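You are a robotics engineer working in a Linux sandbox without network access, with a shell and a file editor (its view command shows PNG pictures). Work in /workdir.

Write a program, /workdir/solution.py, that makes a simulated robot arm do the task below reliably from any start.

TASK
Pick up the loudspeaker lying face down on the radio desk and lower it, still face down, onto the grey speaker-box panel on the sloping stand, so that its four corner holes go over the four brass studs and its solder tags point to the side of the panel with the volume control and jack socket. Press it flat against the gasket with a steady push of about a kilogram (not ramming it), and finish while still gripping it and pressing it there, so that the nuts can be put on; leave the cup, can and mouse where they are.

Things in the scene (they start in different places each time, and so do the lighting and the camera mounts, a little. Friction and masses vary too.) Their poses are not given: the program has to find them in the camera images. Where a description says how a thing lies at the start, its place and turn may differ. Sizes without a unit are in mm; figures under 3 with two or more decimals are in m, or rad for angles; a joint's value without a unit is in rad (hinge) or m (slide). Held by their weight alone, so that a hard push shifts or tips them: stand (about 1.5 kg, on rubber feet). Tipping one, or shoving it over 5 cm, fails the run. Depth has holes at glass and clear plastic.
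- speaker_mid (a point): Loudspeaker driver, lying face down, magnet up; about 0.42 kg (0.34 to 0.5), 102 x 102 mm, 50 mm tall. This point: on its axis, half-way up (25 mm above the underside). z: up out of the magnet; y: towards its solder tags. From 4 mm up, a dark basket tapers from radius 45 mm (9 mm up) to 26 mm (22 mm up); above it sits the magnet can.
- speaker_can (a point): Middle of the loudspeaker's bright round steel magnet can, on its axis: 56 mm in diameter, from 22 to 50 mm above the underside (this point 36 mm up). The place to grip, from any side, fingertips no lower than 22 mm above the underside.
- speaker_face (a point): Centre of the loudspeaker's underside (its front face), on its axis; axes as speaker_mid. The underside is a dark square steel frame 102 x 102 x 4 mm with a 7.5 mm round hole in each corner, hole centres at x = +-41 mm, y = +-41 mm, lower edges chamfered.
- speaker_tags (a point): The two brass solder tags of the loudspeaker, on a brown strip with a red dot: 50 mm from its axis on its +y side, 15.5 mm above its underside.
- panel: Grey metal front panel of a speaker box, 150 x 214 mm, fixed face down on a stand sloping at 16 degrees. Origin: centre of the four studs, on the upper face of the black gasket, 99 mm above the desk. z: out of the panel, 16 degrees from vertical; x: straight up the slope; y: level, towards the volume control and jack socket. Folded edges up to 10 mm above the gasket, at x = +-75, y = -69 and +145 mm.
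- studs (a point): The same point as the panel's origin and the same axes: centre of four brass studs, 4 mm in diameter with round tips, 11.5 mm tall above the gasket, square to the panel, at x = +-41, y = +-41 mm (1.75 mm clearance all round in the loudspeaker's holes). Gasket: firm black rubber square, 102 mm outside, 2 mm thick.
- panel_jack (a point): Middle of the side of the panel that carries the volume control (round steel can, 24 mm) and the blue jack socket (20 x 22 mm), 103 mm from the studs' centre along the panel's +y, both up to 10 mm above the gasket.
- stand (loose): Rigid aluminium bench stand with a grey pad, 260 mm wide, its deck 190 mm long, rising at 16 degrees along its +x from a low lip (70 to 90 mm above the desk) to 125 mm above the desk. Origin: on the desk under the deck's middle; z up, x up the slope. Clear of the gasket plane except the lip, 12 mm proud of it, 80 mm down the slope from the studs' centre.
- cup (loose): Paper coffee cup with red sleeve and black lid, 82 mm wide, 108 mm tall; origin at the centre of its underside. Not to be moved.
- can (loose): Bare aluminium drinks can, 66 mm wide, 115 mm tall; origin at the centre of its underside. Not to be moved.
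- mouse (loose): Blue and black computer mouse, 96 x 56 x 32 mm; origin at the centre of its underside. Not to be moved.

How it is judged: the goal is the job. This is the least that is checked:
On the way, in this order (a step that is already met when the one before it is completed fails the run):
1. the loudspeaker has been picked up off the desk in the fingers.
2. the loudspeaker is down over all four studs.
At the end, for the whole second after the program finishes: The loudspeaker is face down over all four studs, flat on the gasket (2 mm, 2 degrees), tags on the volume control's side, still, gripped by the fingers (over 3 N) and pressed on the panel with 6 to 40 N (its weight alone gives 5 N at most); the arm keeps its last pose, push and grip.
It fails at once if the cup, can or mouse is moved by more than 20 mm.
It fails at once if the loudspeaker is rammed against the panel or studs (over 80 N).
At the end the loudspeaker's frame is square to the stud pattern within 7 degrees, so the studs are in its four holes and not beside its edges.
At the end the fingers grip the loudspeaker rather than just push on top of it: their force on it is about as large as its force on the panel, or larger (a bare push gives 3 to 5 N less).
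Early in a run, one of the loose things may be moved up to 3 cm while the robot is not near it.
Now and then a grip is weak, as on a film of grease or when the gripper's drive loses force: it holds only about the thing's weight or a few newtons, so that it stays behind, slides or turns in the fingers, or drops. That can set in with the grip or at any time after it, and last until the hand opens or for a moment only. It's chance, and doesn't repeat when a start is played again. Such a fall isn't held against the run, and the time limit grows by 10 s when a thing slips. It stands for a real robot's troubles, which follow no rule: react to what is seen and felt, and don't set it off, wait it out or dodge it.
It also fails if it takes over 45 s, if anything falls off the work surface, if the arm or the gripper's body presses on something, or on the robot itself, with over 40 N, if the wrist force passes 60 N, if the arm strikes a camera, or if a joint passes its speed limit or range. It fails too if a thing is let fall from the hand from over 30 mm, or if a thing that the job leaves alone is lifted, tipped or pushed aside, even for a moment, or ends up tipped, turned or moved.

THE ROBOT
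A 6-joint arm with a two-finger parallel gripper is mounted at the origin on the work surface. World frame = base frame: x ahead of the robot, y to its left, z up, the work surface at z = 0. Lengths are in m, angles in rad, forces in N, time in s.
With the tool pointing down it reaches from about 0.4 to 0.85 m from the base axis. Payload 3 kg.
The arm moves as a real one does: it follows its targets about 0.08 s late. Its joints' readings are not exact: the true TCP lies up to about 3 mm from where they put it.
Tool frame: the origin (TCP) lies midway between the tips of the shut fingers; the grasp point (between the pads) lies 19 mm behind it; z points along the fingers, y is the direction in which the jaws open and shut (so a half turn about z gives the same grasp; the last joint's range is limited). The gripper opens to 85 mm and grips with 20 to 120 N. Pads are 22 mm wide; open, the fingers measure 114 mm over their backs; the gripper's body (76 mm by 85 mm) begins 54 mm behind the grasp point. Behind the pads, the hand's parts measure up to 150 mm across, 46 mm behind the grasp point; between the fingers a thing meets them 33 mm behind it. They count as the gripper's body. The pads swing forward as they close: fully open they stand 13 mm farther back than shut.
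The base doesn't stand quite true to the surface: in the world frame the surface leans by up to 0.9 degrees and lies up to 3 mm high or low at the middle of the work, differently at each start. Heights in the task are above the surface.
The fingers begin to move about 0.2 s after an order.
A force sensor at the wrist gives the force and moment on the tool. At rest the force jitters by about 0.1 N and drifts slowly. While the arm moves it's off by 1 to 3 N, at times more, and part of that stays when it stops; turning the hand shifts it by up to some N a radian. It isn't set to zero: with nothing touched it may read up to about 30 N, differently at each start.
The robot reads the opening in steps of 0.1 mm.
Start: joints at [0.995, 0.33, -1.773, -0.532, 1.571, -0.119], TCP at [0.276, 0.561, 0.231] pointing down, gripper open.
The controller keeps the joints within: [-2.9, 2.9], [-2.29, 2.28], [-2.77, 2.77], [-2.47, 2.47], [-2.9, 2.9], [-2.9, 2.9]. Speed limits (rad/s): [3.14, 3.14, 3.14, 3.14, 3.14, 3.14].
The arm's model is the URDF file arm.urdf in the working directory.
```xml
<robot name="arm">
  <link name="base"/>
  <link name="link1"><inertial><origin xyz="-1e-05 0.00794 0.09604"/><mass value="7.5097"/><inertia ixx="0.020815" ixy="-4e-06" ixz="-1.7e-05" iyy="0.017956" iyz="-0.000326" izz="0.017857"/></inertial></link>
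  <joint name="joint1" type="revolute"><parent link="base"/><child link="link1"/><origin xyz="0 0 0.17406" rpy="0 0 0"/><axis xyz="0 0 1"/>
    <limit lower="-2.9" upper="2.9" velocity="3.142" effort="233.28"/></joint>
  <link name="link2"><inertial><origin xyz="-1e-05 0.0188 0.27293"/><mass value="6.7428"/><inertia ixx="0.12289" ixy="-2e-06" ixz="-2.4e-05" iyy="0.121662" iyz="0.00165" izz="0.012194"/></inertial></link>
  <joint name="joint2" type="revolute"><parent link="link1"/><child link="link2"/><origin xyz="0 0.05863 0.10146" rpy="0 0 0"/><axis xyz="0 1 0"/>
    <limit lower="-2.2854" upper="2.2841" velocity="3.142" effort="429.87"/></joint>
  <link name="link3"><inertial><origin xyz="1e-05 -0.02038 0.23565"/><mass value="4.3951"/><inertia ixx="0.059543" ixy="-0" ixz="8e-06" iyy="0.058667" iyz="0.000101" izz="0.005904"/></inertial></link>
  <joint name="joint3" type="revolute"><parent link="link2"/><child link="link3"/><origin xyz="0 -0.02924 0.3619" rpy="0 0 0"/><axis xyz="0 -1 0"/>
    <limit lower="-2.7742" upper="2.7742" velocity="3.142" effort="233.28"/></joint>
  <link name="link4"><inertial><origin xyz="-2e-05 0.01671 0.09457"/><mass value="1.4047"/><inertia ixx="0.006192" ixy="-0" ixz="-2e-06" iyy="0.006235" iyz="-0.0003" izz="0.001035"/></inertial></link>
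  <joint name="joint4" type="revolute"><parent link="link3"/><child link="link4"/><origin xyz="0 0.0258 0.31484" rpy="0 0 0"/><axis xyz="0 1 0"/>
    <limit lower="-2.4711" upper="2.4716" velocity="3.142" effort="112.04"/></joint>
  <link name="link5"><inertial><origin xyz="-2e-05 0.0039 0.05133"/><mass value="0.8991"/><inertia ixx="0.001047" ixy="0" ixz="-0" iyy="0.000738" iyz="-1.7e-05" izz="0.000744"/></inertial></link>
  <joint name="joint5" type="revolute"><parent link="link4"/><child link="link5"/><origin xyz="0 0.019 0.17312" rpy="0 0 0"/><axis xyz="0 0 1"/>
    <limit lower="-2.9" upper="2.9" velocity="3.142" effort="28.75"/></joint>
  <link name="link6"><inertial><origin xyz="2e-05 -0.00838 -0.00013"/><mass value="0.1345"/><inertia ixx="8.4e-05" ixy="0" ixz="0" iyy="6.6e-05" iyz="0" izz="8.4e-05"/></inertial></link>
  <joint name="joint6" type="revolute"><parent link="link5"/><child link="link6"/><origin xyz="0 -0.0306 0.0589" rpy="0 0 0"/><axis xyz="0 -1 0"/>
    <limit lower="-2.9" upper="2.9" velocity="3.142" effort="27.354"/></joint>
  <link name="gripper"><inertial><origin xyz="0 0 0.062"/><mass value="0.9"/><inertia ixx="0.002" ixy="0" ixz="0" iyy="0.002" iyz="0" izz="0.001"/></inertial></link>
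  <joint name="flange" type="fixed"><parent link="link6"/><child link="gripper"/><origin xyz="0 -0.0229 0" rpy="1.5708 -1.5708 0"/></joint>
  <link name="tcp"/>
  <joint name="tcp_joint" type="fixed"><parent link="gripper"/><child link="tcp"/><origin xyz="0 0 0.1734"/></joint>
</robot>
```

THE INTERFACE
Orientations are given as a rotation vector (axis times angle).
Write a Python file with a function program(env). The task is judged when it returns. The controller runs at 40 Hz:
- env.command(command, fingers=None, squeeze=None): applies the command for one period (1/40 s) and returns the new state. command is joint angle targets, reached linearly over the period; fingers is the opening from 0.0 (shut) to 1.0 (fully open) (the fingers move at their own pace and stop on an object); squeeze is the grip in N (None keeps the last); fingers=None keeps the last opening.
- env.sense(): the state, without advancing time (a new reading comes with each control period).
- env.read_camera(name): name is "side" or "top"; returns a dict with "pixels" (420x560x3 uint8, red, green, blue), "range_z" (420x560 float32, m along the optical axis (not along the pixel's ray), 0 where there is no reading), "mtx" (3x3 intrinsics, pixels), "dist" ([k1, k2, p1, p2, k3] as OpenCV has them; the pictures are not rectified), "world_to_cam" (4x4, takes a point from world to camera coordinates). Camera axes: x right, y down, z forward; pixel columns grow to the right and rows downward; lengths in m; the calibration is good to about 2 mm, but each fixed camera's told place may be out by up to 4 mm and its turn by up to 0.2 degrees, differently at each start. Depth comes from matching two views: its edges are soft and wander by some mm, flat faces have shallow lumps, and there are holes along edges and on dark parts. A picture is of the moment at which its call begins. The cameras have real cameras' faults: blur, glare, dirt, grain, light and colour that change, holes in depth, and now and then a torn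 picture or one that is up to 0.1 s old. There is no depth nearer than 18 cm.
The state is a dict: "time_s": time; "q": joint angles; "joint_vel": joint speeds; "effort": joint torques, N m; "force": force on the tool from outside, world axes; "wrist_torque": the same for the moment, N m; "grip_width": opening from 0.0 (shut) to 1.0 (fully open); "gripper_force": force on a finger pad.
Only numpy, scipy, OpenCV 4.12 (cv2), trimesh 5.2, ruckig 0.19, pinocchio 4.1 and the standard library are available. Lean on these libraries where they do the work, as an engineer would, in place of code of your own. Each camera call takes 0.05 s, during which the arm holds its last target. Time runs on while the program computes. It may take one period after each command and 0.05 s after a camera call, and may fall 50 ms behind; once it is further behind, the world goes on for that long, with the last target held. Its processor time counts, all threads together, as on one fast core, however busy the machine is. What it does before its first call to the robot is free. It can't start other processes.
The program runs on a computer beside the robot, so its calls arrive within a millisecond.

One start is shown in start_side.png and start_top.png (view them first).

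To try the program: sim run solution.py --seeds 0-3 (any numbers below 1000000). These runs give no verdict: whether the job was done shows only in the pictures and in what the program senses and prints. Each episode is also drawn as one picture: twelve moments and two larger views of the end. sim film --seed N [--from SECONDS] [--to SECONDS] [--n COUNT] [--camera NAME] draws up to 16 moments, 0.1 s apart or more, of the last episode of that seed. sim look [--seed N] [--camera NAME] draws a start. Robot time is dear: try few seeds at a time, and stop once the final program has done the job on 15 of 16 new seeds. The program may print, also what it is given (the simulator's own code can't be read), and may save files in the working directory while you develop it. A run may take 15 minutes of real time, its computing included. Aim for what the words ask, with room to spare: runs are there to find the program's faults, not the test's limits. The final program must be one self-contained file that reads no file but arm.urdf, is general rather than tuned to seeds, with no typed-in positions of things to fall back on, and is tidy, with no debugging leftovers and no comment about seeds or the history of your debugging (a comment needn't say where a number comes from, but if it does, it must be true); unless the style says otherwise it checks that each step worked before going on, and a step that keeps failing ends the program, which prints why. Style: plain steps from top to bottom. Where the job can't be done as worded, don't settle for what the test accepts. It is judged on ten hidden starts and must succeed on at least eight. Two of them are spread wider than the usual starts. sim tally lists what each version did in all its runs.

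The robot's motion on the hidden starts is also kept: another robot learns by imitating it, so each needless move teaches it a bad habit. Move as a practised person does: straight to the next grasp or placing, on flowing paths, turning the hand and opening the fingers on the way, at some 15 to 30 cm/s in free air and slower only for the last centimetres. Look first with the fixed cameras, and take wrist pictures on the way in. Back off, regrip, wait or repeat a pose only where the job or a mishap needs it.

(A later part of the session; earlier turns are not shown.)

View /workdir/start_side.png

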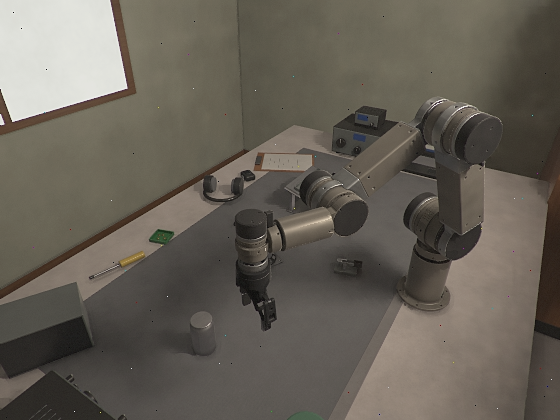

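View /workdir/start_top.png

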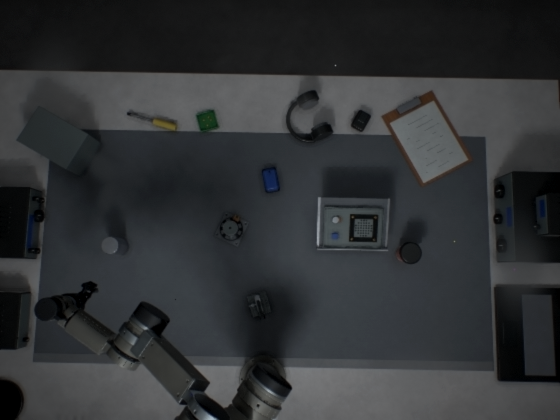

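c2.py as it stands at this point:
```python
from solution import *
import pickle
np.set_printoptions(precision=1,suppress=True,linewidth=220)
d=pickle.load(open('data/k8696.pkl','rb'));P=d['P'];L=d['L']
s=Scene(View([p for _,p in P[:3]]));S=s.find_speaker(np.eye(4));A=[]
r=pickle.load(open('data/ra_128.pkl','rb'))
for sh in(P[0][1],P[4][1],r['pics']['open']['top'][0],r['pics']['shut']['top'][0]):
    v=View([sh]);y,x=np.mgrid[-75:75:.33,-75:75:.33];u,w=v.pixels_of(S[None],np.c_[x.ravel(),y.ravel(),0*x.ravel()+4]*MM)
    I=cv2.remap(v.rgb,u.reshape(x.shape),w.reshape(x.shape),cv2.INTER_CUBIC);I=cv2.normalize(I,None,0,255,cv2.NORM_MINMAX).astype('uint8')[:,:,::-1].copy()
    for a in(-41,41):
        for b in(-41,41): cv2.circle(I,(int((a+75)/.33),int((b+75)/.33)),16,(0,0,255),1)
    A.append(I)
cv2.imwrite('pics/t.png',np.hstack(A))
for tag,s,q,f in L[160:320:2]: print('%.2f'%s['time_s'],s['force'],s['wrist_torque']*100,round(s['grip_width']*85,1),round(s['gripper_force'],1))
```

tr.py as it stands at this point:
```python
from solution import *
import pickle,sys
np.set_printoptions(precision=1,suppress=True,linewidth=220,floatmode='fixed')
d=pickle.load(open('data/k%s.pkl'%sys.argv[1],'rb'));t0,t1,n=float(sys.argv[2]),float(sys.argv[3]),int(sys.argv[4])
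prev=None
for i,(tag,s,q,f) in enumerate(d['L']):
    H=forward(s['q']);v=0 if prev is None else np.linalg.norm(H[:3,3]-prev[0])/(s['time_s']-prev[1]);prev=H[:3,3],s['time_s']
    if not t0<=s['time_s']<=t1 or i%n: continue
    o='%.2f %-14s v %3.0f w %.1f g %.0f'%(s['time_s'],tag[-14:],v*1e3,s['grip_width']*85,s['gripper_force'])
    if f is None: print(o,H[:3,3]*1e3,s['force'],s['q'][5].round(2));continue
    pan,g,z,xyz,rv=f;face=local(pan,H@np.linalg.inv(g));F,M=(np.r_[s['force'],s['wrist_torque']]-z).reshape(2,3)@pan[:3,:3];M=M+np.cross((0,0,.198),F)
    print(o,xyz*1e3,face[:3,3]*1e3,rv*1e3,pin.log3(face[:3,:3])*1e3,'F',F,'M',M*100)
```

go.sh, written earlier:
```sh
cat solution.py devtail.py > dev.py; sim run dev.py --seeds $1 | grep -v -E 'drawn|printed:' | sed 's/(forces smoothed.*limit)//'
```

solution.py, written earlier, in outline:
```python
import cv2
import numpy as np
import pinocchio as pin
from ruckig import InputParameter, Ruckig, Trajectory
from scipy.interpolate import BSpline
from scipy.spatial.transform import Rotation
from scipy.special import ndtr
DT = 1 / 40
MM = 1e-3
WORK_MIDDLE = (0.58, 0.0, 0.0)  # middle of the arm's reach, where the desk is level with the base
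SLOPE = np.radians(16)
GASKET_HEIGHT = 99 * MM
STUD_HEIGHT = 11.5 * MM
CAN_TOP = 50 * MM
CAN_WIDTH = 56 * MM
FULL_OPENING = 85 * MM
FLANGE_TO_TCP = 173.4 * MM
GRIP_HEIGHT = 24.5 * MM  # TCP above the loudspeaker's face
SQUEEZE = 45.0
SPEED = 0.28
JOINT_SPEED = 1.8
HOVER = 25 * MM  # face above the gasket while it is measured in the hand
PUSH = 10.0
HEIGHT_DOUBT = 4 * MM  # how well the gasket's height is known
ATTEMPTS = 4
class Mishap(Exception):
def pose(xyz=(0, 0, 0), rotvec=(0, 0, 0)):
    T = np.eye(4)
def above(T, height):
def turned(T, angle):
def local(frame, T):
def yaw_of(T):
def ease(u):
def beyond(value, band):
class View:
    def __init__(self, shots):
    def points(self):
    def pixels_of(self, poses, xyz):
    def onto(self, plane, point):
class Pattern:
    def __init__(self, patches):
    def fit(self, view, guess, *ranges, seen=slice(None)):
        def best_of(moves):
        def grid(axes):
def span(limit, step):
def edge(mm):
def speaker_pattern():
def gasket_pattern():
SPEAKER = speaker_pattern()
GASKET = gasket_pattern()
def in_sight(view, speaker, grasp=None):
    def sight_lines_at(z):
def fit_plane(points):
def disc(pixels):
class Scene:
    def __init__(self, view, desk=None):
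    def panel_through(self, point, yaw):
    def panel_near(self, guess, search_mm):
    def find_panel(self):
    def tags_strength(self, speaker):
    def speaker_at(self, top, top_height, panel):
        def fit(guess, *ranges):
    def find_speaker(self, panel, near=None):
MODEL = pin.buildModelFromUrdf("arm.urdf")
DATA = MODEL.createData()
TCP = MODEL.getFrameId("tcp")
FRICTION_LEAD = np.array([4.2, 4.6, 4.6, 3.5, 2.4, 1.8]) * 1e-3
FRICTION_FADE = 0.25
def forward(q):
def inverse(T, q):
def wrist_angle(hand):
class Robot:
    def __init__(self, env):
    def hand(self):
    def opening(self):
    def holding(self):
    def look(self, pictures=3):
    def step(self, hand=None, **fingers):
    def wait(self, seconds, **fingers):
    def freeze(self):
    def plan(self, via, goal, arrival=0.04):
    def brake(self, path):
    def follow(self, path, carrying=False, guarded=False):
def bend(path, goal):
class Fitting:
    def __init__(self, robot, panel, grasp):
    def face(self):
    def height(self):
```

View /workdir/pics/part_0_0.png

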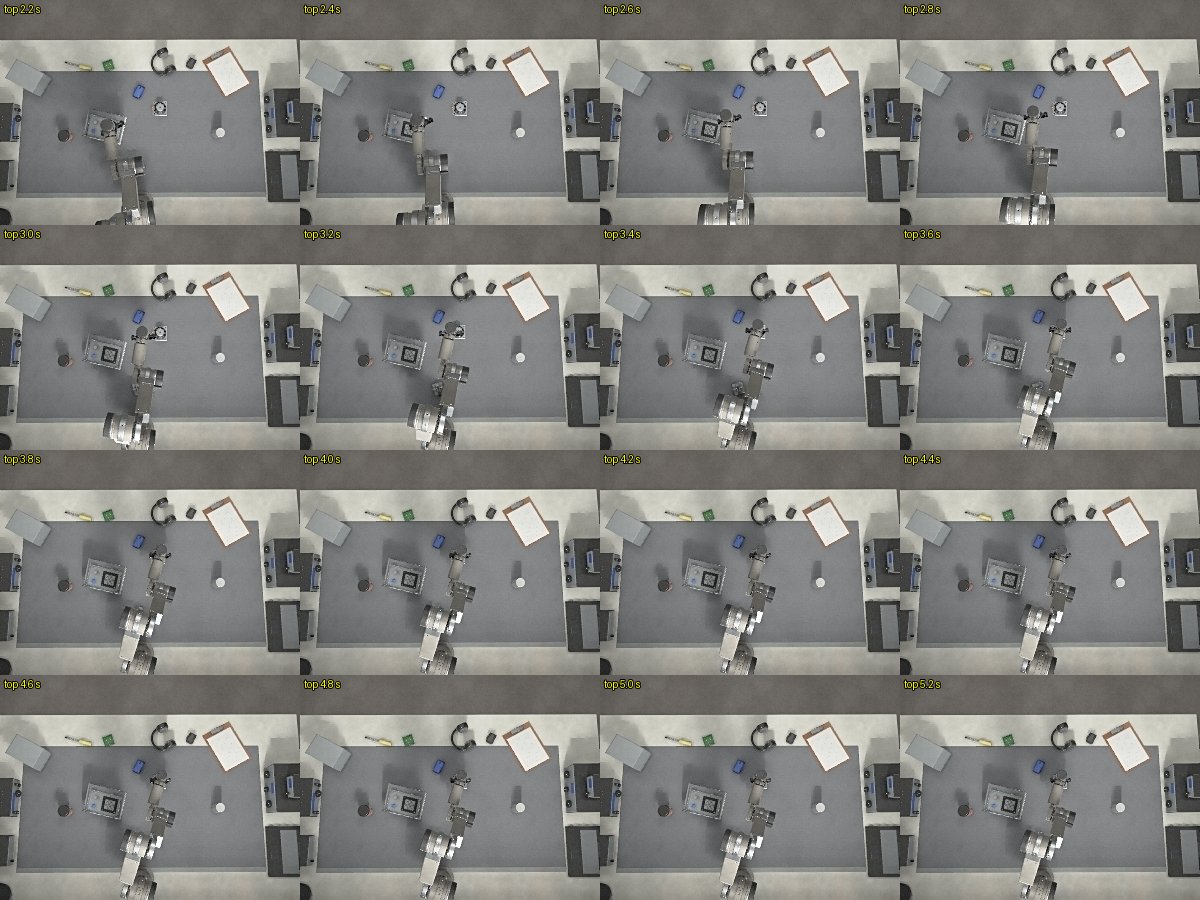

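```bash
cd /workdir; cat solution.py > dbg.py; cat >> dbg.py <<'E'
import pickle
_p=program
def program(env):
    P=[]
    class E:
        def sense(s): return env.sense()
        def read_camera(s,n): return env.read_camera(n)
        def command(s,q,**k):
            r=env.command(q,**k);t=r['time_s']
            if t>4.1 and (len(P)==0 or (r['grip_width']<.74 and r['grip_width']<P[-1][1]-.02) or (len(P)>1 and t>P[-1][0]+.2 and r['grip_width']<.66)): P.append((t,r['grip_width'],env.read_camera('top')));print(t,r['grip_width']*85,r['gripper_force'],r['force'])
            if t>5.6: pickle.dump(P,open('/workdir/data/dbg.pkl','wb'));raise SystemExit
            return r
    try:_p(E())
    except SystemExit: pass
E
sim run dbg.py --seeds 0; cat > c2.py <<'E'
from solution import *
import pickle
d=pickle.load(open('data/k8696.pkl','rb'));P=d['P'];L=d['L']
s=Scene(View([p for _,p in P[:3]]));S=s.find_speaker(np.eye(4));A=[]
for t,w,sh in pickle.load(open('data/dbg.pkl','rb')):
    v=View([sh]);y,x=np.mgrid[-75:75:.5,-75:75:.5];u,w=v.pixels_of(S[None],np.c_[x.ravel(),y.ravel(),0*x.ravel()+4]*MM)
    I=cv2.remap(v.rgb,u.reshape(x.shape),w.reshape(x.shape),cv2.INTER_CUBIC);I=cv2.normalize(I,None,0,255,cv2.NORM_MINMAX).astype('uint8')[:,:,::-1].copy()
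    for a in(-41,41):
        for b in(-41,41): cv2.circle(I,(int((a+75)/.5),int((b+75)/.5)),10,(0,0,255),1)
    A.append(I)
cv2.imwrite('pics/t.png',np.hstack(A))
E
python c2.py
```

View /workdir/pics/t.png

```text
seed 0: ran (6.97 s, 0.07 s of it while the program computed)
  peaks (forces smoothed over 0.04 s; joint_speed as a share of its limit): {'wrist_N': 8.21, 'joint_speed': 0.21}
  printed:
    4.1167 85.007962529274 0.0 [  9.39712465  16.33441743 -28.40420104]
    4.7667 62.673067915690865 0.0 [  9.35084774  16.44856969 -28.08609122]
    4.8417 57.52927400468384 2.590013750136677e-06 [  9.4839711   16.4962523  -27.79665342]
    4.9167 54.55128805620609 46.96490943431854 [  8.18722683  17.04319487 -25.77552778]
    5.1417 54.55128805620609 46.867244839668274 [  9.02829361  16.37814437 -26.0272972 ]
    5.3667 54.28056206088993 51.92942798137665 [  8.37300187  16.79114661 -34.58850673]
    5.5917 54.28056206088993 52.06776201725006 [  7.55403721  17.07892177 -33.79104103]
seed 0 drawn, picture: /workdir/pics/film_23_0.png
1 run
```

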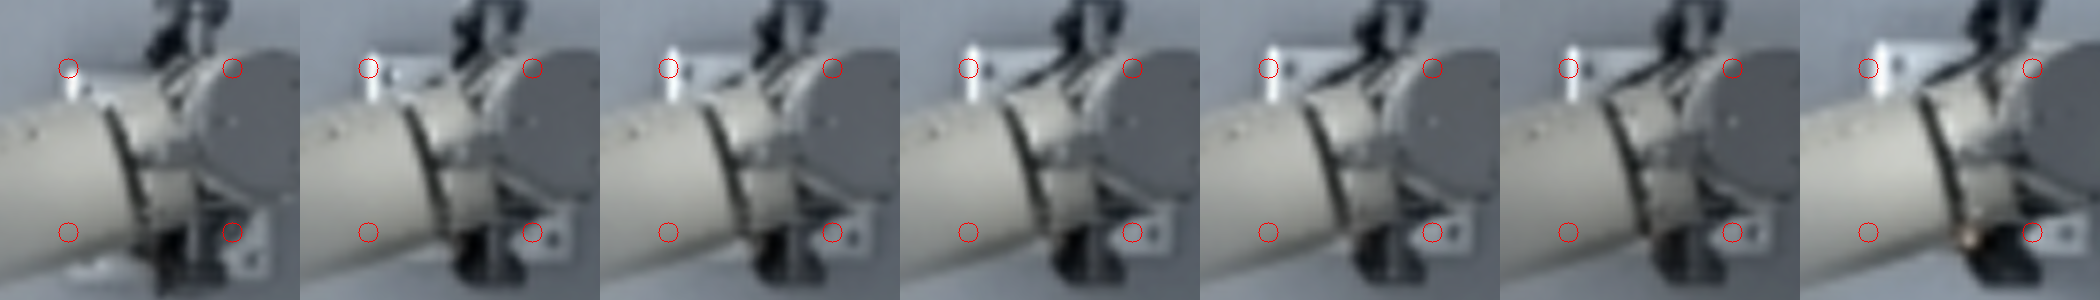

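```bash
cd /workdir; cat solution.py > dbg.py; cat >> dbg.py <<'E'
def program(env):
    np.set_printoptions(precision=1,suppress=True)
    r=Robot(env);s=Scene(r.look());d=s.desk;p=s.find_panel();k=s.find_speaker(p)
    while env.sense()['time_s']<7:
        t=env.sense()['time_s'];s=Scene(r.look(1),d);p2=s.panel_near(p,18);k2=s.find_speaker(p,k)
        for n,a,b in(('panel',p,p2),('spk',k,k2)):
            if b is not None and np.linalg.norm(a[:2,3]-b[:2,3])>.001: print(round(t,2),n,(b-a)[:2,3]*1e3,np.degrees(yaw_of(local(a,b))).round(1));a[:]=b
        r.step()
E
sim run dbg.py --seeds 0,2,5,6,7 | grep -v -E 'peaks|drawn'
```

```text
seed 0: ran (8.3 s, 0.1 s of it while the program computed)
seed 2: ran (8.3 s, 0.1 s of it while the program computed)
seed 5: ran (8.31 s, 0.11 s of it while the program computed)
seed 6: ran (8.31 s, 0.11 s of it while the program computed)
seed 7: ran (8.33 s, 0.28 s of it while the program computed)
  printed:
    2.4 spk [1.4 2.4] 0.1
    2.68 spk [-1.4 -2.4] -0.2
5 run
```

```bash
cd /workdir; sh go.sh 0 | head -8; sim film --seed 0 --from 2.6 --to 4.1 --n 16 --camera side; python - <<'E'
import cv2,glob,os,numpy as np
f=max(glob.glob('pics/part_0*'),key=os.path.getmtime);I=cv2.imread(f);print(I.shape)
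T=[cv2.resize(I[r*225+85:r*225+135,c*300+125:c*300+180],None,fx=7,fy=7,interpolation=cv2.INTER_CUBIC) for r in range(4) for c in range(4)]
for t in T: cv2.drawMarker(t,(190,215),(0,0,255),0,14)
cv2.imwrite('pics/t.png',np.vstack([np.hstack(T[i:i+4]) for i in range(0,16,4)]))
E
```

View /workdir/pics/t.png

```text
seed 0: ran (14.22 s, 0.05 s of it while the program computed)
  peaks : {'wrist_N': 17.71, 'joint_speed': 0.22}
      0.00 panel_near [500.4 210.9 100.8] yaw -13.8 0.98
      0.00 speaker_at [ 658.4 -129.1   -1.1] yaw -1.2 0.85 tilt 0.5
      2.55 speaker_at [ 658.3 -129.2   -1.1] yaw -1.1 0.84 tilt 0.5
      4.83 panel_near [500.4 210.6 100.8] yaw -13.8 0.97
      7.78 measure [ 0.6 -0.8 24.9] yaw -0.1 -> [11.6  0.7 24.9] yaw -0.2 0.91
      10.70 lower True [1.2 0.1 1.3] yaw -0.0 tilt [ 0.2 -0.2] F [ 0.8 -0.1  8.9] cop [ -6.5 -31.4] w 54.6 g 49
picture: /workdir/pics/part_1_0.png
(900, 1200, 3)
```

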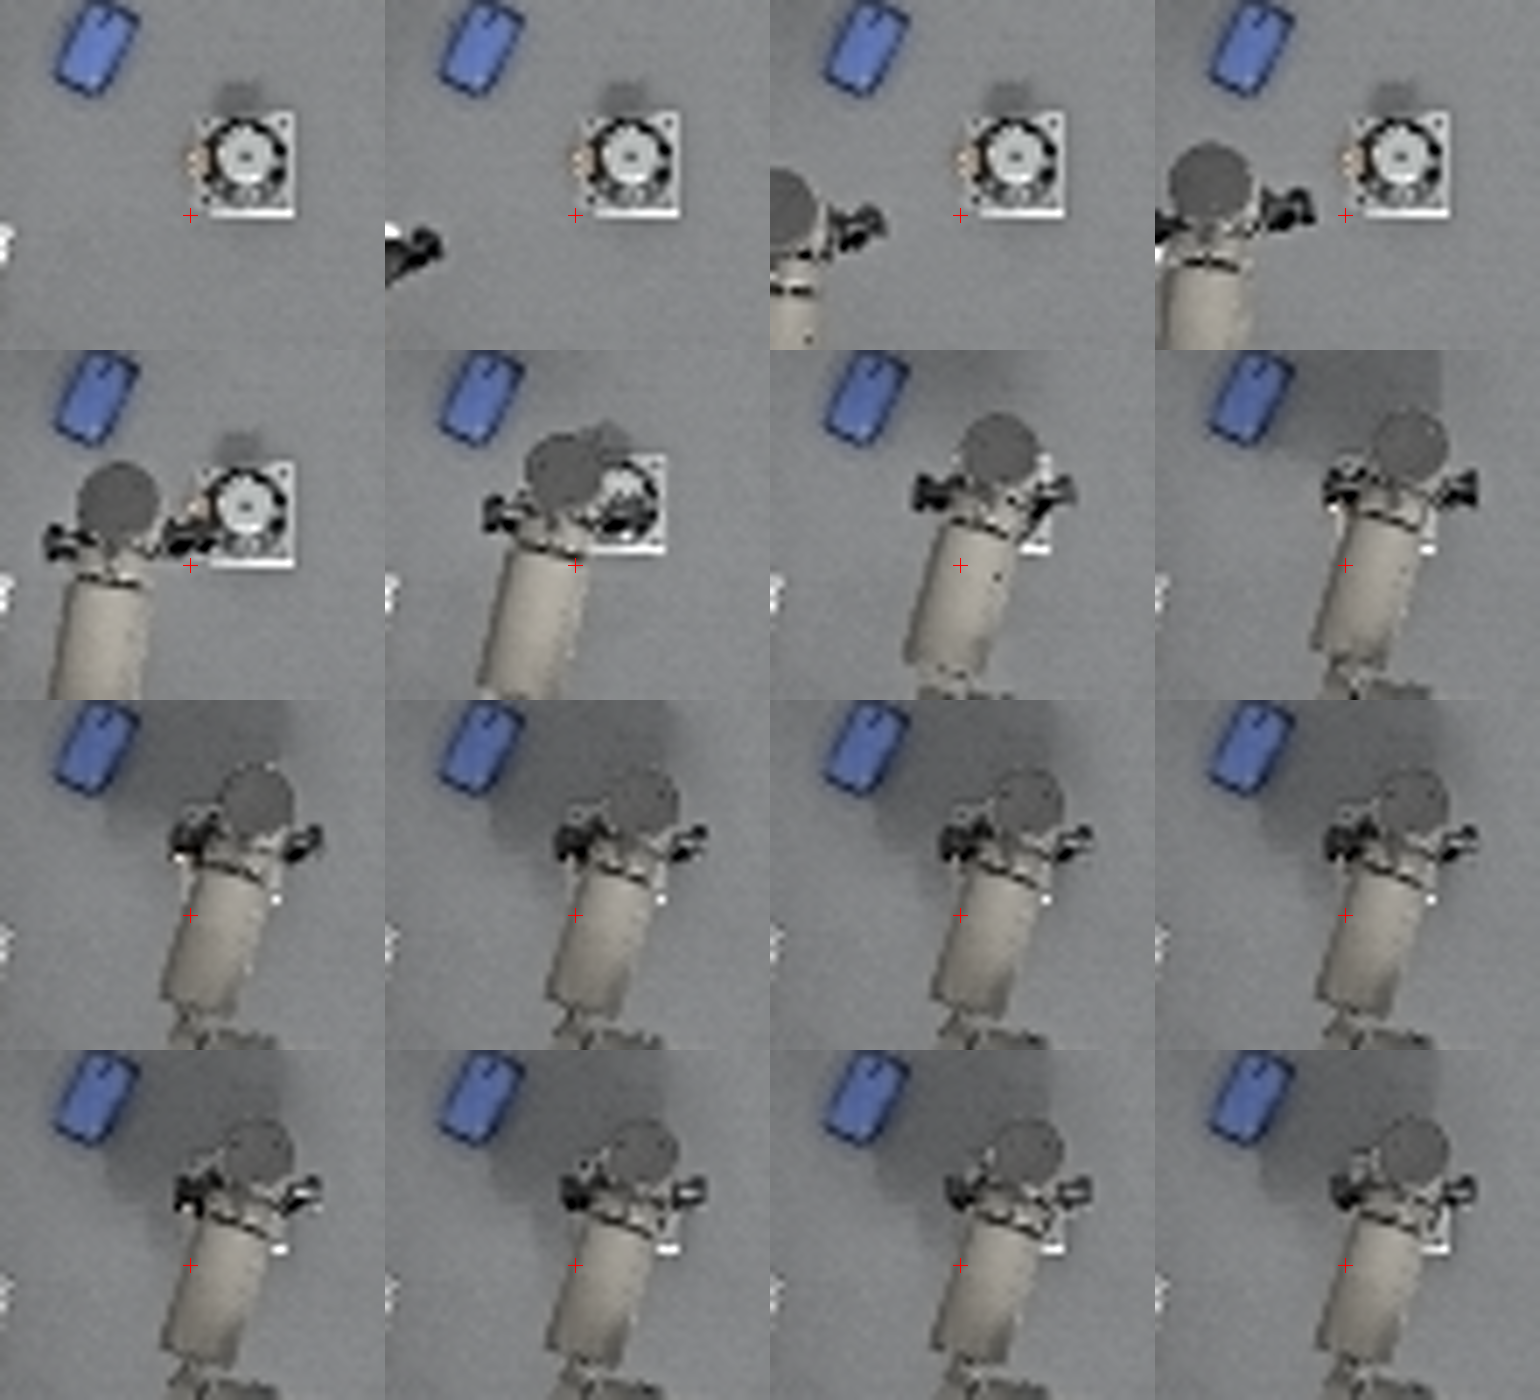

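```bash
cd /workdir; python tr.py 2549 8.2 12 2 | cut -c1-6,15-20,40-; python tr.py 19668 9.6 11.6 2| cut -c1-6,15-20,40-
```

```text
8.21 mollow -0.0  9.7 25.0] [ 0.8  6.1 20.2] [  0.0   0.0 -28.3] [  0.5  -0.3 -12.5] F [ 0.3  0.6 -0.6] M [-9.3  5.3  0.7]
8.26 mollow -0.0  9.7 25.0] [ 0.6  4.6 18.8] [  0.0   0.0 -28.3] [ 0.5 -0.2 -6.1] F [-0.1 -0.1 -0.2] M [ 1.5 -3.2 -1.6]
8.31 mollow -0.0  9.7 25.0] [ 0.4  3.0 17.6] [  0.0   0.0 -28.3] [ 0.2  0.1 -2.1] F [-0.0 -0.0  0.0] M [-0.5  0.1 -1.5]
8.36 mollow -0.0  9.7 25.0] [ 0.2  1.8 16.6] [  0.0   0.0 -28.3] [ 0.1  0.3 -0.7] F [-0.0 -0.5 -0.3] M [ 5.7 -1.6  0.9]
8.41 mollow -0.0  9.7 25.0] [ 0.1  0.9 16.0] [  0.0   0.0 -28.3] [-0.1  0.4 -0.4] F [ 0.3 -0.2 -0.2] M [ 3.6  5.5 -0.9]
8.46 mollow -0.0  9.7 25.0] [-0.1  0.3 15.6] [  0.0   0.0 -28.3] [-0.3  0.5 -0.4] F [ 0.1 -0.1 -0.3] M [ 1.8  2.4 -1.8]
8.51 mollow -0.0  9.7 25.0] [-0.1  0.0 15.5] [  0.0   0.0 -28.3] [-0.3  0.5 -0.4] F [ 0.1 -0.4 -0.1] M [ 4.3  0.7 -1.3]
8.56 _lower -0.0  0.0 14.8] [-0.0  0.2 15.5] [ 0.0  0.0 -0.0] [ 0.2  0.2 -0.3] F [ 0.0 -0.1  0.0] M [ 2.3 -0.2  1.4]
8.61 _lower -0.0  0.0 14.1] [-0.0  0.2 15.0] [ 0.0  0.0 -0.0] [ 0.6 -0.1 -0.3] F [0.4 0.2 0.1] M [-3.7  4.2 -0.7]
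8.66 _lower -0.0  0.0 13.4] [-0.2  0.2 14.3] [ 0.0  0.0 -0.0] [ 0.7 -0.0 -0.3] F [-0.0  0.1 -0.0] M [-0.6 -2.1  1.0]
8.71 _lower -0.0  0.0 12.7] [-0.1  0.0 13.7] [ 0.0  0.0 -0.0] [ 0.5 -0.2 -0.2] F [ 0.1 -0.3 -0.1] M [ 4.4  2.1 -1.1]
8.76 _lower -0.0  0.0 12.0] [ 0.1 -0.3 13.2] [ 0.0  0.0 -0.0] [ 0.1 -0.7 -0.1] F [ 0.4 -0.1  0.0] M [ 1.7  6.2 -0.6]
8.81 _lower -0.0  0.0 11.3] [ 0.0 -0.4 12.5] [ 0.0  0.0 -0.0] [ 0.1 -0.7 -0.1] F [0.5 0.2 0.4] M [-1.5  6.9 -1.9]
8.86 _lower -0.0  0.0 10.9] [ 0.0 -0.4 11.9] [ 0.0  0.0 -0.0] [ 0.1 -1.0 -0.1] F [1.2 1.7 3.9] M [13.4  8.5 -6.8]
8.91 _lower  0.0  0.1 10.7] [ 0.1 -0.5 11.5] [ 0.0  0.0 -0.3] [-0.1 -1.3  0.2] F [1.6 2.3 5.8] M [ 19.2  11.1 -12.2]
8.96 _lower  0.1  0.2 10.7] [ 0.1 -0.5 11.3] [ 0.0  0.0 -0.9] [-0.2 -1.5  0.2] F [2.5 4.0 7.2] M [ 16.0  11.2 -15.0]
9.01 _lower  0.2  0.4 10.6] [ 0.1 -0.3 11.1] [ 0.0  0.0 -1.7] [ 0.0 -1.3  0.5] F [2.0 2.9 4.9] M [ 11.5  12.9 -17.3]
9.06 _lower  0.3  0.5 10.5] [ 0.2  0.1 10.8] [ 0.0  0.0 -2.6] [ 0.4 -0.9 -0.6] F [1.2 2.6 2.8] M [ 19.1  14.6 -16.1]
9.11 _lower  0.3  0.6 10.3] [ 0.3  0.5 10.5] [ 0.0  0.0 -3.4] [ 0.9 -0.6 -1.5] F [1.2 1.9 1.3] M [ 15.8   4.3 -13.4]
9.16 _lower 0.3 0.6 9.6] [ 0.2  0.8 10.2] [ 0.0  0.0 -3.9] [ 1.3 -0.1 -2.1] F [1.4 0.8 1.0] M [10.8  4.9 -8.1]
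9.21 _lower 0.3 0.6 8.9] [0.2 0.9 9.6] [ 0.0  0.0 -4.1] [ 1.4 -0.0 -3.0] F [1.0 0.8 0.7] M [ 7.2  5.1 -8.0]
9.26 _lower 0.3 0.6 8.2] [0.2 1.0 9.0] [ 0.0  0.0 -4.3] [ 1.3 -0.3 -3.4] F [1.1 0.7 0.5] M [ 3.9  8.0 -6.9]
9.31 _lower 0.4 0.6 7.5] [0.1 1.1 8.3] [ 0.0  0.0 -4.4] [ 1.5 -0.1 -3.9] F [-0.0  1.5 -0.8] M [-3.2 -2.2 -5.1]
9.36 _lower 0.4 0.7 6.8] [0.4 0.9 7.7] [ 0.0  0.0 -4.4] [ 1.2 -0.5 -4.0] F [0.5 0.5 0.2] M [ 5.6  4.0 -6.0]
9.41 _lower 0.4 0.7 6.1] [0.6 0.9 7.2] [ 0.0  0.0 -4.4] [ 1.0 -0.8 -4.0] F [0.5 0.7 0.0] M [-0.5  4.2 -2.0]
9.46 _lower 0.4 0.7 5.4] [0.6 0.8 6.5] [ 0.0  0.0 -4.4] [ 0.8 -0.7 -4.1] F [ 0.7  0.8 -0.1] M [ 2.1  2.1 -3.9]
9.51 _lower 0.4 0.7 4.7] [0.5 0.7 5.8] [ 0.0  0.0 -4.5] [ 0.4 -0.4 -4.3] F [0.9 1.1 0.2] M [ 7.3  4.9 -6.9]
9.56 _lower 0.4 0.7 4.1] [0.5 0.7 5.0] [ 0.0  0.0 -4.7] [ 0.4 -0.3 -4.3] F [1.2 1.2 0.4] M [ 3.3  9.9 -7.2]
9.61 _lower 0.4 0.7 3.5] [0.5 0.8 4.4] [ 0.0  0.0 -4.8] [ 0.3 -0.4 -4.5] F [0.9 1.2 0.4] M [ 2.5  5.6 -7.6]
9.66 _lower 0.4 0.7 3.0] [0.5 0.8 3.8] [ 0.0  0.0 -5.0] [ 0.2 -0.2 -4.6] F [0.9 0.9 0.4] M [ 6.8  5.7 -8.9]
9.71 _lower 0.4 0.8 2.5] [0.4 0.7 3.2] [ 0.0  0.0 -5.3] [ 0.3 -0.2 -5.0] F [1.2 1.2 0.4] M [ 2.7  8.8 -7.1]
9.76 _lower 0.4 0.8 2.1] [0.4 0.7 2.7] [ 0.0  0.0 -5.5] [ 0.3 -0.2 -5.2] F [0.8 0.9 0.5] M [ 5.1  6.3 -6.8]
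9.81 _lower 0.4 0.8 1.7] [0.5 0.8 2.3] [ 0.0  0.0 -5.5] [ 0.3 -0.2 -5.3] F [0.2 0.5 1.1] M [ 1.9  2.4 -5.1]
9.86 _lower 0.4 0.8 1.5] [0.4 0.8 2.0] [ 0.0  0.0 -5.5] [ 0.2 -0.3 -5.5] F [-2.0  1.9  4.2] M [-12.9  -9.4  -5.3]
9.91 _lower 0.3 0.9 1.4] [0.4 0.7 1.8] [-0.3 -0.2 -5.6] [-0.3 -0.4 -5.5] F [-2.6  5.1  7.8] M [-21.9 -16.5  -6.2]
9.96 _lower 0.2 1.2 1.3] [0.5 0.6 1.8] [-0.9 -0.5 -5.7] [-0.7 -0.9 -5.4] F [-3.2  4.0  6.6] M [ -9.9 -19.8 -11.6]
10.01 /lower[0.1 1.3 1.2] [0.7 0.5 1.8] [-1.1 -0.8 -6.4] [-1.9 -1.0 -5.4] F [-3.0  2.5  4.0] M [ -8.5 -13.1 -12.1]
10.06 /lower[-0.0  1.4  1.1] [0.9 0.5 1.9] [-1.2 -1.2 -6.9] [-2.6 -1.7 -6.0] F [-2.4  3.0  2.3] M [  1.8  -5.4 -10.8]
10.11 /lower[-0.1  1.5  0.9] [1.1 0.4 1.9] [-1.2 -1.2 -7.4] [-3.1 -2.4 -6.4] F [-3.3  4.4  2.9] M [  5.0  -8.5 -13.4]
10.16 /lower[-0.3  1.8  0.8] [1.2 0.3 1.9] [-1.1 -1.2 -8.0] [-3.4 -2.8 -6.9] F [-4.3  5.0  3.4] M [ 13.5  -8.6 -15.1]
10.21 /lower[-0.5  2.0  0.6] [1.3 0.3 1.9] [-0.9 -1.3 -8.8] [-3.7 -3.3 -7.5] F [-1.2  3.6  1.5] M [ 16.6   4.8 -16.4]
10.26 /lower[-0.5  2.2  0.3] [1.2 0.4 1.9] [-0.9 -1.3 -9.6] [-4.1 -3.6 -8.1] F [-0.7  0.5  2.2] M [ 13.6   1.1 -15.8]
10.31 /lower[-0.5  2.1  0.1] [1.1 0.5 1.7] [ -0.9  -1.3 -10.3] [-4.3 -3.9 -8.8] F [ 0.3 -1.6  4.6] M [19.9 -2.2 -8.3]
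10.36 /lower[-0.5  2.1  0.0] [1.1 0.5 1.7] [ -0.2  -1.3 -10.4] [-4.6 -4.3 -9.2] F [ 1.7 -2.2  8.2] M [34.8 -0.5 -1.3]
10.41 /lower[-0.4  2.0  0.0] [1.1 0.5 1.7] [  0.9  -1.3 -10.4] [-4.5 -4.2 -9.4] F [ 2.2 -2.5  9.8] M [32.6  0.8  1.6]
10.46 /lower[-0.3  1.9  0.0] [1.1 0.5 1.6] [  1.8  -1.3 -10.4] [-4.5 -4.3 -9.4] F [ 2.2 -2.5  9.7] M [32.0 -0.1  1.2]
10.51 /lower[-0.2  1.8 -0.0] [1.1 0.5 1.7] [  2.7  -1.3 -10.4] [-4.6 -4.2 -9.4] F [ 2.3 -2.6  9.8] M [35.1  4.0  2.1]
10.56 /lower[-0.2  1.7 -0.0] [1.1 0.5 1.7] [  3.8  -1.3 -10.4] [-4.6 -4.2 -9.5] F [ 2.2 -2.6  9.7] M [34.8  1.7  1.9]
10.61 /lower[-0.1  1.6 -0.0] [1.1 0.5 1.7] [  4.8  -1.3 -10.4] [-4.6 -4.2 -9.5] F [ 0.7 -1.5  9.2] M [28.9 -8.0  1.7]
10.66 /lower[-0.1  1.6 -0.0] [1.2 0.5 1.6] [  5.4  -1.3 -10.4] [-4.0 -3.9 -9.6] F [-5.7  2.2 17.0] M [ 17.4 -12.9   4.4]
10.71 /press[-0.4  1.6  0.2] [1.2 0.5 1.6] [  5.4  -1.3 -10.4] [-3.8 -3.8 -9.6] F [-5.8  1.8 19.6] M [ 15.0 -14.7   3.0]
10.76 /press[-0.7  1.7  0.4] [1.3 0.5 1.6] [  5.4  -1.3 -10.4] [-3.8 -3.8 -9.6] F [-6.0  1.8 19.6] M [ 16.3 -17.6   4.6]
10.81 /press[-1.0  1.7  0.6] [1.1 0.6 1.5] [  5.4  -1.3 -10.4] [-3.7 -3.6 -9.6] F [-0.5 -2.5 23.5] M [21.1 -7.8  6.1]
10.86 /press[-1.0  1.6  0.9] [1.1 0.6 1.5] [  5.4  -1.3 -10.3] [-3.7 -3.7 -9.6] F [ 0.2 -2.8 23.8] M [20.0 -2.5  5.7]
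10.91 /press[-1.0  1.5  1.2] [1.2 0.5 1.6] [  5.4  -1.3 -10.3] [-3.7 -3.7 -9.6] F [ 0.2 -2.9 23.8] M [21.9 -3.4  6.7]
10.96 /press[-1.0  1.4  1.5] [1.1 0.5 1.5] [  5.4  -1.3 -10.2] [-3.7 -3.7 -9.6] F [ 0.2 -2.7 23.8] M [20.9 -2.4  4.7]
11.01 /press[-1.0  1.3  1.9] [1.1 0.6 1.5] [  5.4  -1.3 -10.2] [-3.7 -3.6 -9.6] F [ 0.0 -2.9 23.8] M [21.3 -5.4  5.4]
11.06 /press[-1.0  1.1  2.2] [1.2 0.5 1.6] [  5.4  -1.3 -10.2] [-3.8 -3.7 -9.6] F [ 0.1 -2.9 23.8] M [21.1 -4.7  5.1]
11.11 /press[-1.0  1.0  2.5] [1.1 0.6 1.6] [  5.4  -1.3 -10.1] [-3.7 -3.6 -9.6] F [ 1.7 -4.4 19.3] M [14.5  1.1  5.4]
11.16 /press[-0.8  0.8  2.7] [1.0 0.7 1.6] [  5.4  -1.3 -10.1] [-3.2 -2.9 -9.8] F [ 6.2 -8.2 15.0] M [7.7 2.6 5.2]
11.21 /press[-0.5  0.5  2.8] [0.9 0.7 1.6] [  5.4  -1.3 -10.0] [-2.9 -2.6 -9.9] F [ 7.7 -8.9 16.5] M [0.5 6.3 4.0]
11.26 /press[-0.2  0.2  2.9] [0.9 0.7 1.6] [  5.4  -1.3 -10.0] [-2.6 -2.3 -9.9] F [ 4.7 -6.7 17.3] M [-6.0 -2.4  5.0]
11.31 /press[-0.2  0.0  3.1] [1.1 0.6 1.5] [  5.4  -1.3 -10.0] [ -2.0  -1.5 -10.1] F [-8.0  4.9 27.3] M [-17.0 -20.4   7.3]
11.36 /press[-0.5  0.3  3.5] [1.1 0.6 1.5] [ 5.4 -1.3 -9.8] [ -1.7  -1.1 -10.2] F [-7.0  4.0 25.3] M [-19.9 -19.4   8.9]
11.41 /press[-0.7  0.4  3.8] [1.0 0.7 1.6] [ 5.4 -1.3 -9.5] [ -1.4  -0.8 -10.3] F [-2.1 -0.6 15.7] M [-19.5  -2.2  10.0]
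11.46 /press[-0.7  0.3  3.9] [0.8 0.9 1.7] [ 5.2 -1.3 -9.2] [ -1.2  -0.6 -10.3] F [ 3.8 -4.8  8.5] M [-31.6  -1.4   5.3]
11.51 /press[-0.5  0.0  3.9] [0.7 0.9 1.7] [ 4.3 -1.3 -9.1] [ -1.2  -0.5 -10.3] F [ 3.9 -4.3  8.1] M [-28.2  -2.9   7.9]
11.56 /press[-0.3 -0.2  3.8] [0.8 0.9 1.7] [ 3.4 -1.3 -8.9] [ -1.2  -0.5 -10.3] F [ 3.8 -4.3  8.0] M [-30.6   0.2   7.1]
11.61 /press[-0.2 -0.4  3.8] [0.7 0.9 1.7] [ 2.6 -1.3 -8.8] [-1.1 -0.4 -9.0] F [ 2.4 -3.1  9.1] M [-32.0  -5.0 -10.2]
11.66 /press[-0.0 -0.5  3.8] [0.6 1.0 1.6] [ 1.8 -1.3 -9.3] [-0.9 -0.2 -8.7] F [ 4.5 -4.5 13.2] M [-32.7   0.8 -13.2]
11.71 /press[ 0.2 -0.8  3.9] [0.6 0.9 1.6] [  1.1  -1.3 -10.0] [-0.9 -0.3 -8.8] F [ 4.5 -4.4 13.1] M [-32.4  -0.8 -13.5]
11.76 /press[ 0.3 -0.9  3.9] [0.8 0.9 1.7] [  0.5  -1.3 -10.6] [-1.1 -0.4 -8.7] F [-2.0  0.3  8.8] M [-27.2  -8.2 -11.7]
11.81 /press[ 0.2 -0.9  3.9] [0.8 0.9 1.7] [ -0.2  -1.3 -11.1] [-1.0 -0.3 -8.7] F [-2.1  0.3  8.7] M [-26.8 -12.6 -13.2]
11.86 freeze[ 0.2 -0.9  3.9] [0.8 0.8 1.7] [ -0.5  -1.3 -11.5] [-1.1 -0.3 -8.7] F [-2.0  0.3  8.8] M [-27.6 -10.0 -14.2]
11.91 s/wait[ 0.2 -0.9  3.9] [0.8 0.9 1.7] [ -0.5  -1.3 -11.5] [-1.1 -0.4 -8.7] F [-2.6 -0.6  9.1] M [-19.7 -16.8 -13.7]
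11.96 s/wait[ 0.2 -0.9  3.9] [0.8 1.0 1.7] [ -0.5  -1.3 -11.5] [-1.2 -0.3 -8.3] F [-3.4 -4.5  9.9] M [-27.0 -12.3 -16.1]
9.63 _lower -0.0  0.0  1.1] [-0.3  0.0  1.5] [-0.0  0.0 -0.0] [-0.2  0.3  0.2] F [ 0.4 -0.2  0.4] M [ 0.9  7.0 -0.3]
9.68 _lower -0.0  0.0  0.8] [-0.3  0.0  1.1] [-0.0  0.0 -0.0] [-0.3  0.4  0.1] F [ 0.5 -0.2  0.4] M [4.1 8.0 0.1]
9.73 _lower -0.0  0.0  0.6] [-0.2  0.1  0.9] [-0.0  0.0 -0.0] [-0.2  0.1  0.2] F [ 0.4 -0.4  0.2] M [ 6.7  5.4 -0.5]
9.78 _lower -0.0  0.0  0.3] [0.1 0.3 0.9] [-0.0  0.0 -0.0] [ 0.1 -0.5  0.0] F [0.7 0.1 0.5] M [ 0.2  9.8 -0.1]
9.83 _lower 0.0 0.0 0.1] [ 0.2 -0.0  0.6] [-0.0  0.0 -0.0] [-0.1 -0.4 -0.5] F [ 0.6 -0.4 -0.0] M [ 6.2  9.8 -1.0]
9.88 _lower  0.0  0.0 -0.2] [ 0.1 -0.1  0.3] [-0.0  0.0 -0.0] [-0.2 -0.3 -0.5] F [-0.6 -0.9  2.3] M [14.4 -2.8  2.0]
9.93 _lower  0.0 -0.0 -0.3] [ 0.1 -0.1  0.1] [-0.0  0.0 -0.0] [-0.1 -0.5  0.6] F [-1.1 -1.8  4.2] M [17.7 -7.5 -0.1]
9.98 _lower -0.0 -0.1 -0.4] [ 0.2 -0.1  0.0] [ 0.8 -0.0 -0.0] [-0.0 -0.8  0.5] F [-2.2 -3.3  7.5] M [33.8 -7.6  3.2]
10.03 /lower[-0.2 -0.2 -0.5] [ 0.3 -0.0 -0.1] [ 1.8 -0.0  0.2] [ 1.4 -0.7 -0.3] F [-4.5 -1.1  8.5] M [ 15.6 -17.2   7.5]
10.08 /lower[-0.4 -0.2 -0.5] [ 0.6  0.0 -0.0] [ 1.8 -0.3  0.3] [ 2.7 -1.1 -0.9] F [-1.9 -0.4  4.9] M [-11.5 -12.8  -4.3]
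10.13 /lower[-0.4 -0.2 -0.7] [ 0.7  0.1 -0.0] [ 1.6 -0.4  0.3] [ 2.9 -1.6 -1.0] F [-1.7 -0.7  4.6] M [-12.2 -10.0  -5.3]
10.18 /lower[-0.5 -0.2 -0.8] [ 0.8  0.1 -0.0] [ 1.2 -0.6  0.2] [ 3.1 -2.1 -0.7] F [-3.3 -1.5  7.3] M [-20.9 -12.2 -14.5]
10.23 /lower[-0.6 -0.3 -0.8] [ 0.8  0.2 -0.1] [ 0.8 -0.6 -0.5] [ 3.2 -2.4 -0.3] F [-4.3 -2.2  9.5] M [-24.9 -15.2 -12.6]
10.28 /lower[-0.9 -0.4 -0.8] [ 0.8  0.2 -0.1] [ 0.4 -0.6 -1.0] [ 3.2 -2.4 -0.3] F [-4.3 -2.5  9.9] M [-20.1 -14.6 -11.5]
10.33 /lower[-1.1 -0.5 -0.8] [ 0.8  0.2 -0.1] [ 0.1 -0.6 -1.4] [ 3.2 -2.4 -0.3] F [-4.5 -2.6 10.0] M [-18.8 -17.8 -10.8]
10.38 /lower[-1.3 -0.6 -0.8] [ 0.8  0.2 -0.1] [-0.1 -0.7 -1.8] [ 3.2 -2.4 -0.3] F [-4.3 -2.5 10.0] M [-20.4 -10.2 -10.4]
10.43 /lower[-1.4 -0.6 -0.9] [1.0 0.2 0.1] [-0.5 -0.8 -2.1] [ 3.6 -3.2 -0.4] F [ 0.7 -0.2  2.4] M [-8.5  4.1 -0.9]
10.48 /lower[-1.4 -0.6 -1.1] [ 0.6  0.0 -0.0] [-0.5 -0.8 -2.1] [ 3.5 -2.9 -0.4] F [1.3 0.3 4.0] M [-11.0  -5.0   5.8]
10.53 /lower[-1.3 -0.6 -1.2] [ 0.6  0.0 -0.1] [-1.1 -0.8 -1.9] [ 3.7 -3.4 -0.4] F [ 1.7  0.7 11.6] M [-30.9  -2.1   8.6]
10.58 /lower[-1.3 -0.6 -1.1] [ 0.6  0.1 -0.1] [-1.5 -0.8 -1.7] [ 3.6 -3.5 -0.4] F [ 1.8  2.7 15.2] M [-26.9   0.5   6.2]
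10.63 /lower[-1.2 -0.5 -1.0] [ 0.6  0.0 -0.1] [-1.6 -0.8 -1.6] [ 3.5 -3.5 -0.4] F [ 1.7  2.6 15.1] M [-26.9  -0.8   5.9]
10.68 /lower[-1.2 -0.3 -0.9] [ 0.6  0.0 -0.1] [-1.8 -0.8 -1.5] [ 3.5 -3.5 -0.4] F [ 1.7  2.6 15.2] M [-26.0   0.7   7.1]
10.73 /lower[-1.1 -0.2 -0.8] [ 0.6  0.0 -0.1] [-2.0 -0.8 -1.5] [ 3.5 -3.5 -0.5] F [ 1.9  2.6 15.2] M [-25.7   3.7   7.4]
10.78 /lower[-1.0 -0.1 -0.6] [ 0.6  0.0 -0.1] [-2.1 -0.8 -1.4] [ 3.5 -3.5 -0.4] F [ 1.7  2.6 15.2] M [-25.8   0.9   4.8]
10.83 /lower[-1.0 -0.0 -0.5] [ 0.6  0.0 -0.2] [-2.2 -0.8 -1.3] [ 3.5 -3.5 -0.4] F [ 1.8  2.6 15.2] M [-25.7   3.8   5.8]
10.88 /press[-0.9  0.1 -0.4] [ 0.6  0.0 -0.1] [-2.4 -0.8 -1.2] [ 3.5 -3.5 -0.4] F [ 1.7  2.6 15.2] M [-23.8  -1.6   7.6]
10.93 /press[-0.9  0.2 -0.3] [ 0.6  0.0 -0.2] [-2.5 -0.8 -1.0] [ 3.5 -3.4 -0.4] F [ 1.8  2.7 15.2] M [-27.9   1.8   7.4]
10.98 /press[-0.8  0.3 -0.2] [ 0.7  0.1 -0.1] [-2.7 -0.8 -0.9] [ 3.5 -3.6 -0.4] F [-2.3  1.1 13.7] M [-28.7  -1.3   7.4]
11.03 /press[-1.0  0.3 -0.1] [ 0.7  0.0 -0.1] [-3.0 -0.8 -0.6] [ 3.4 -3.6 -0.4] F [-4.8  1.6 12.3] M [-22.0 -11.3   7.7]
11.08 /press[-1.2  0.4 -0.1] [ 0.7  0.0 -0.1] [-3.2 -0.8 -0.5] [ 3.3 -3.7 -0.4] F [-4.8  1.6 12.3] M [-21.0 -10.6   8.8]
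11.13 /press[-1.5  0.4 -0.0] [ 0.7  0.0 -0.1] [-3.3 -0.8 -0.3] [ 3.4 -3.7 -0.4] F [-4.8  1.7 12.3] M [-22.4 -11.6   8.0]
11.18 /press[-1.6  0.6  0.1] [ 0.6 -0.0 -0.2] [-3.5 -0.8 -0.1] [ 3.3 -3.5 -0.4] F [ 1.5  4.7 15.0] M [-25.3   0.9   7.5]
11.23 /press[-1.5  0.8  0.2] [ 0.6 -0.0 -0.1] [-3.6 -0.8  0.5] [ 3.0 -3.7 -1.0] F [ 2.9  3.7 13.2] M [-12.0   2.7  15.6]
11.28 /press[-1.4  1.0  0.2] [ 0.5 -0.0 -0.1] [-3.6 -0.8  1.2] [ 2.0 -4.2 -0.6] F [ 4.1  2.6 10.3] M [8.0 5.7 5.9]
11.33 /press[-1.2  1.1  0.2] [ 0.5 -0.0 -0.1] [-3.6 -0.8  1.2] [ 1.6 -4.4 -0.4] F [4.0 1.8 9.3] M [17.2  6.2  0.4]
11.38 freeze[-1.1  1.1  0.2] [ 0.6 -0.1 -0.1] [-3.6 -0.8  1.2] [ 1.4 -4.5 -0.5] F [3.8 1.7 9.3] M [16.8  5.0  2.2]
11.43 s/wait[-1.1  1.1  0.2] [ 0.5 -0.0 -0.1] [-3.6 -0.8  1.2] [ 1.4 -4.5 -0.4] F [ 4.0  0.9 18.2] M [16.4  6.8  0.9]
11.48 s/wait[-1.1  1.1  0.2] [ 0.7  0.0 -0.2] [-3.6 -0.8  1.2] [ 1.9 -5.6 -0.5] F [-5.4 -4.4 20.2] M [ 2.0 -5.0  5.6]
11.53 s/wait[-1.1  1.1  0.2] [ 0.8  0.0 -0.2] [-3.6 -0.8  1.2] [ 2.0 -5.7 -0.6] F [-6.1 -4.6 18.9] M [  6.0 -11.0   4.1]
```

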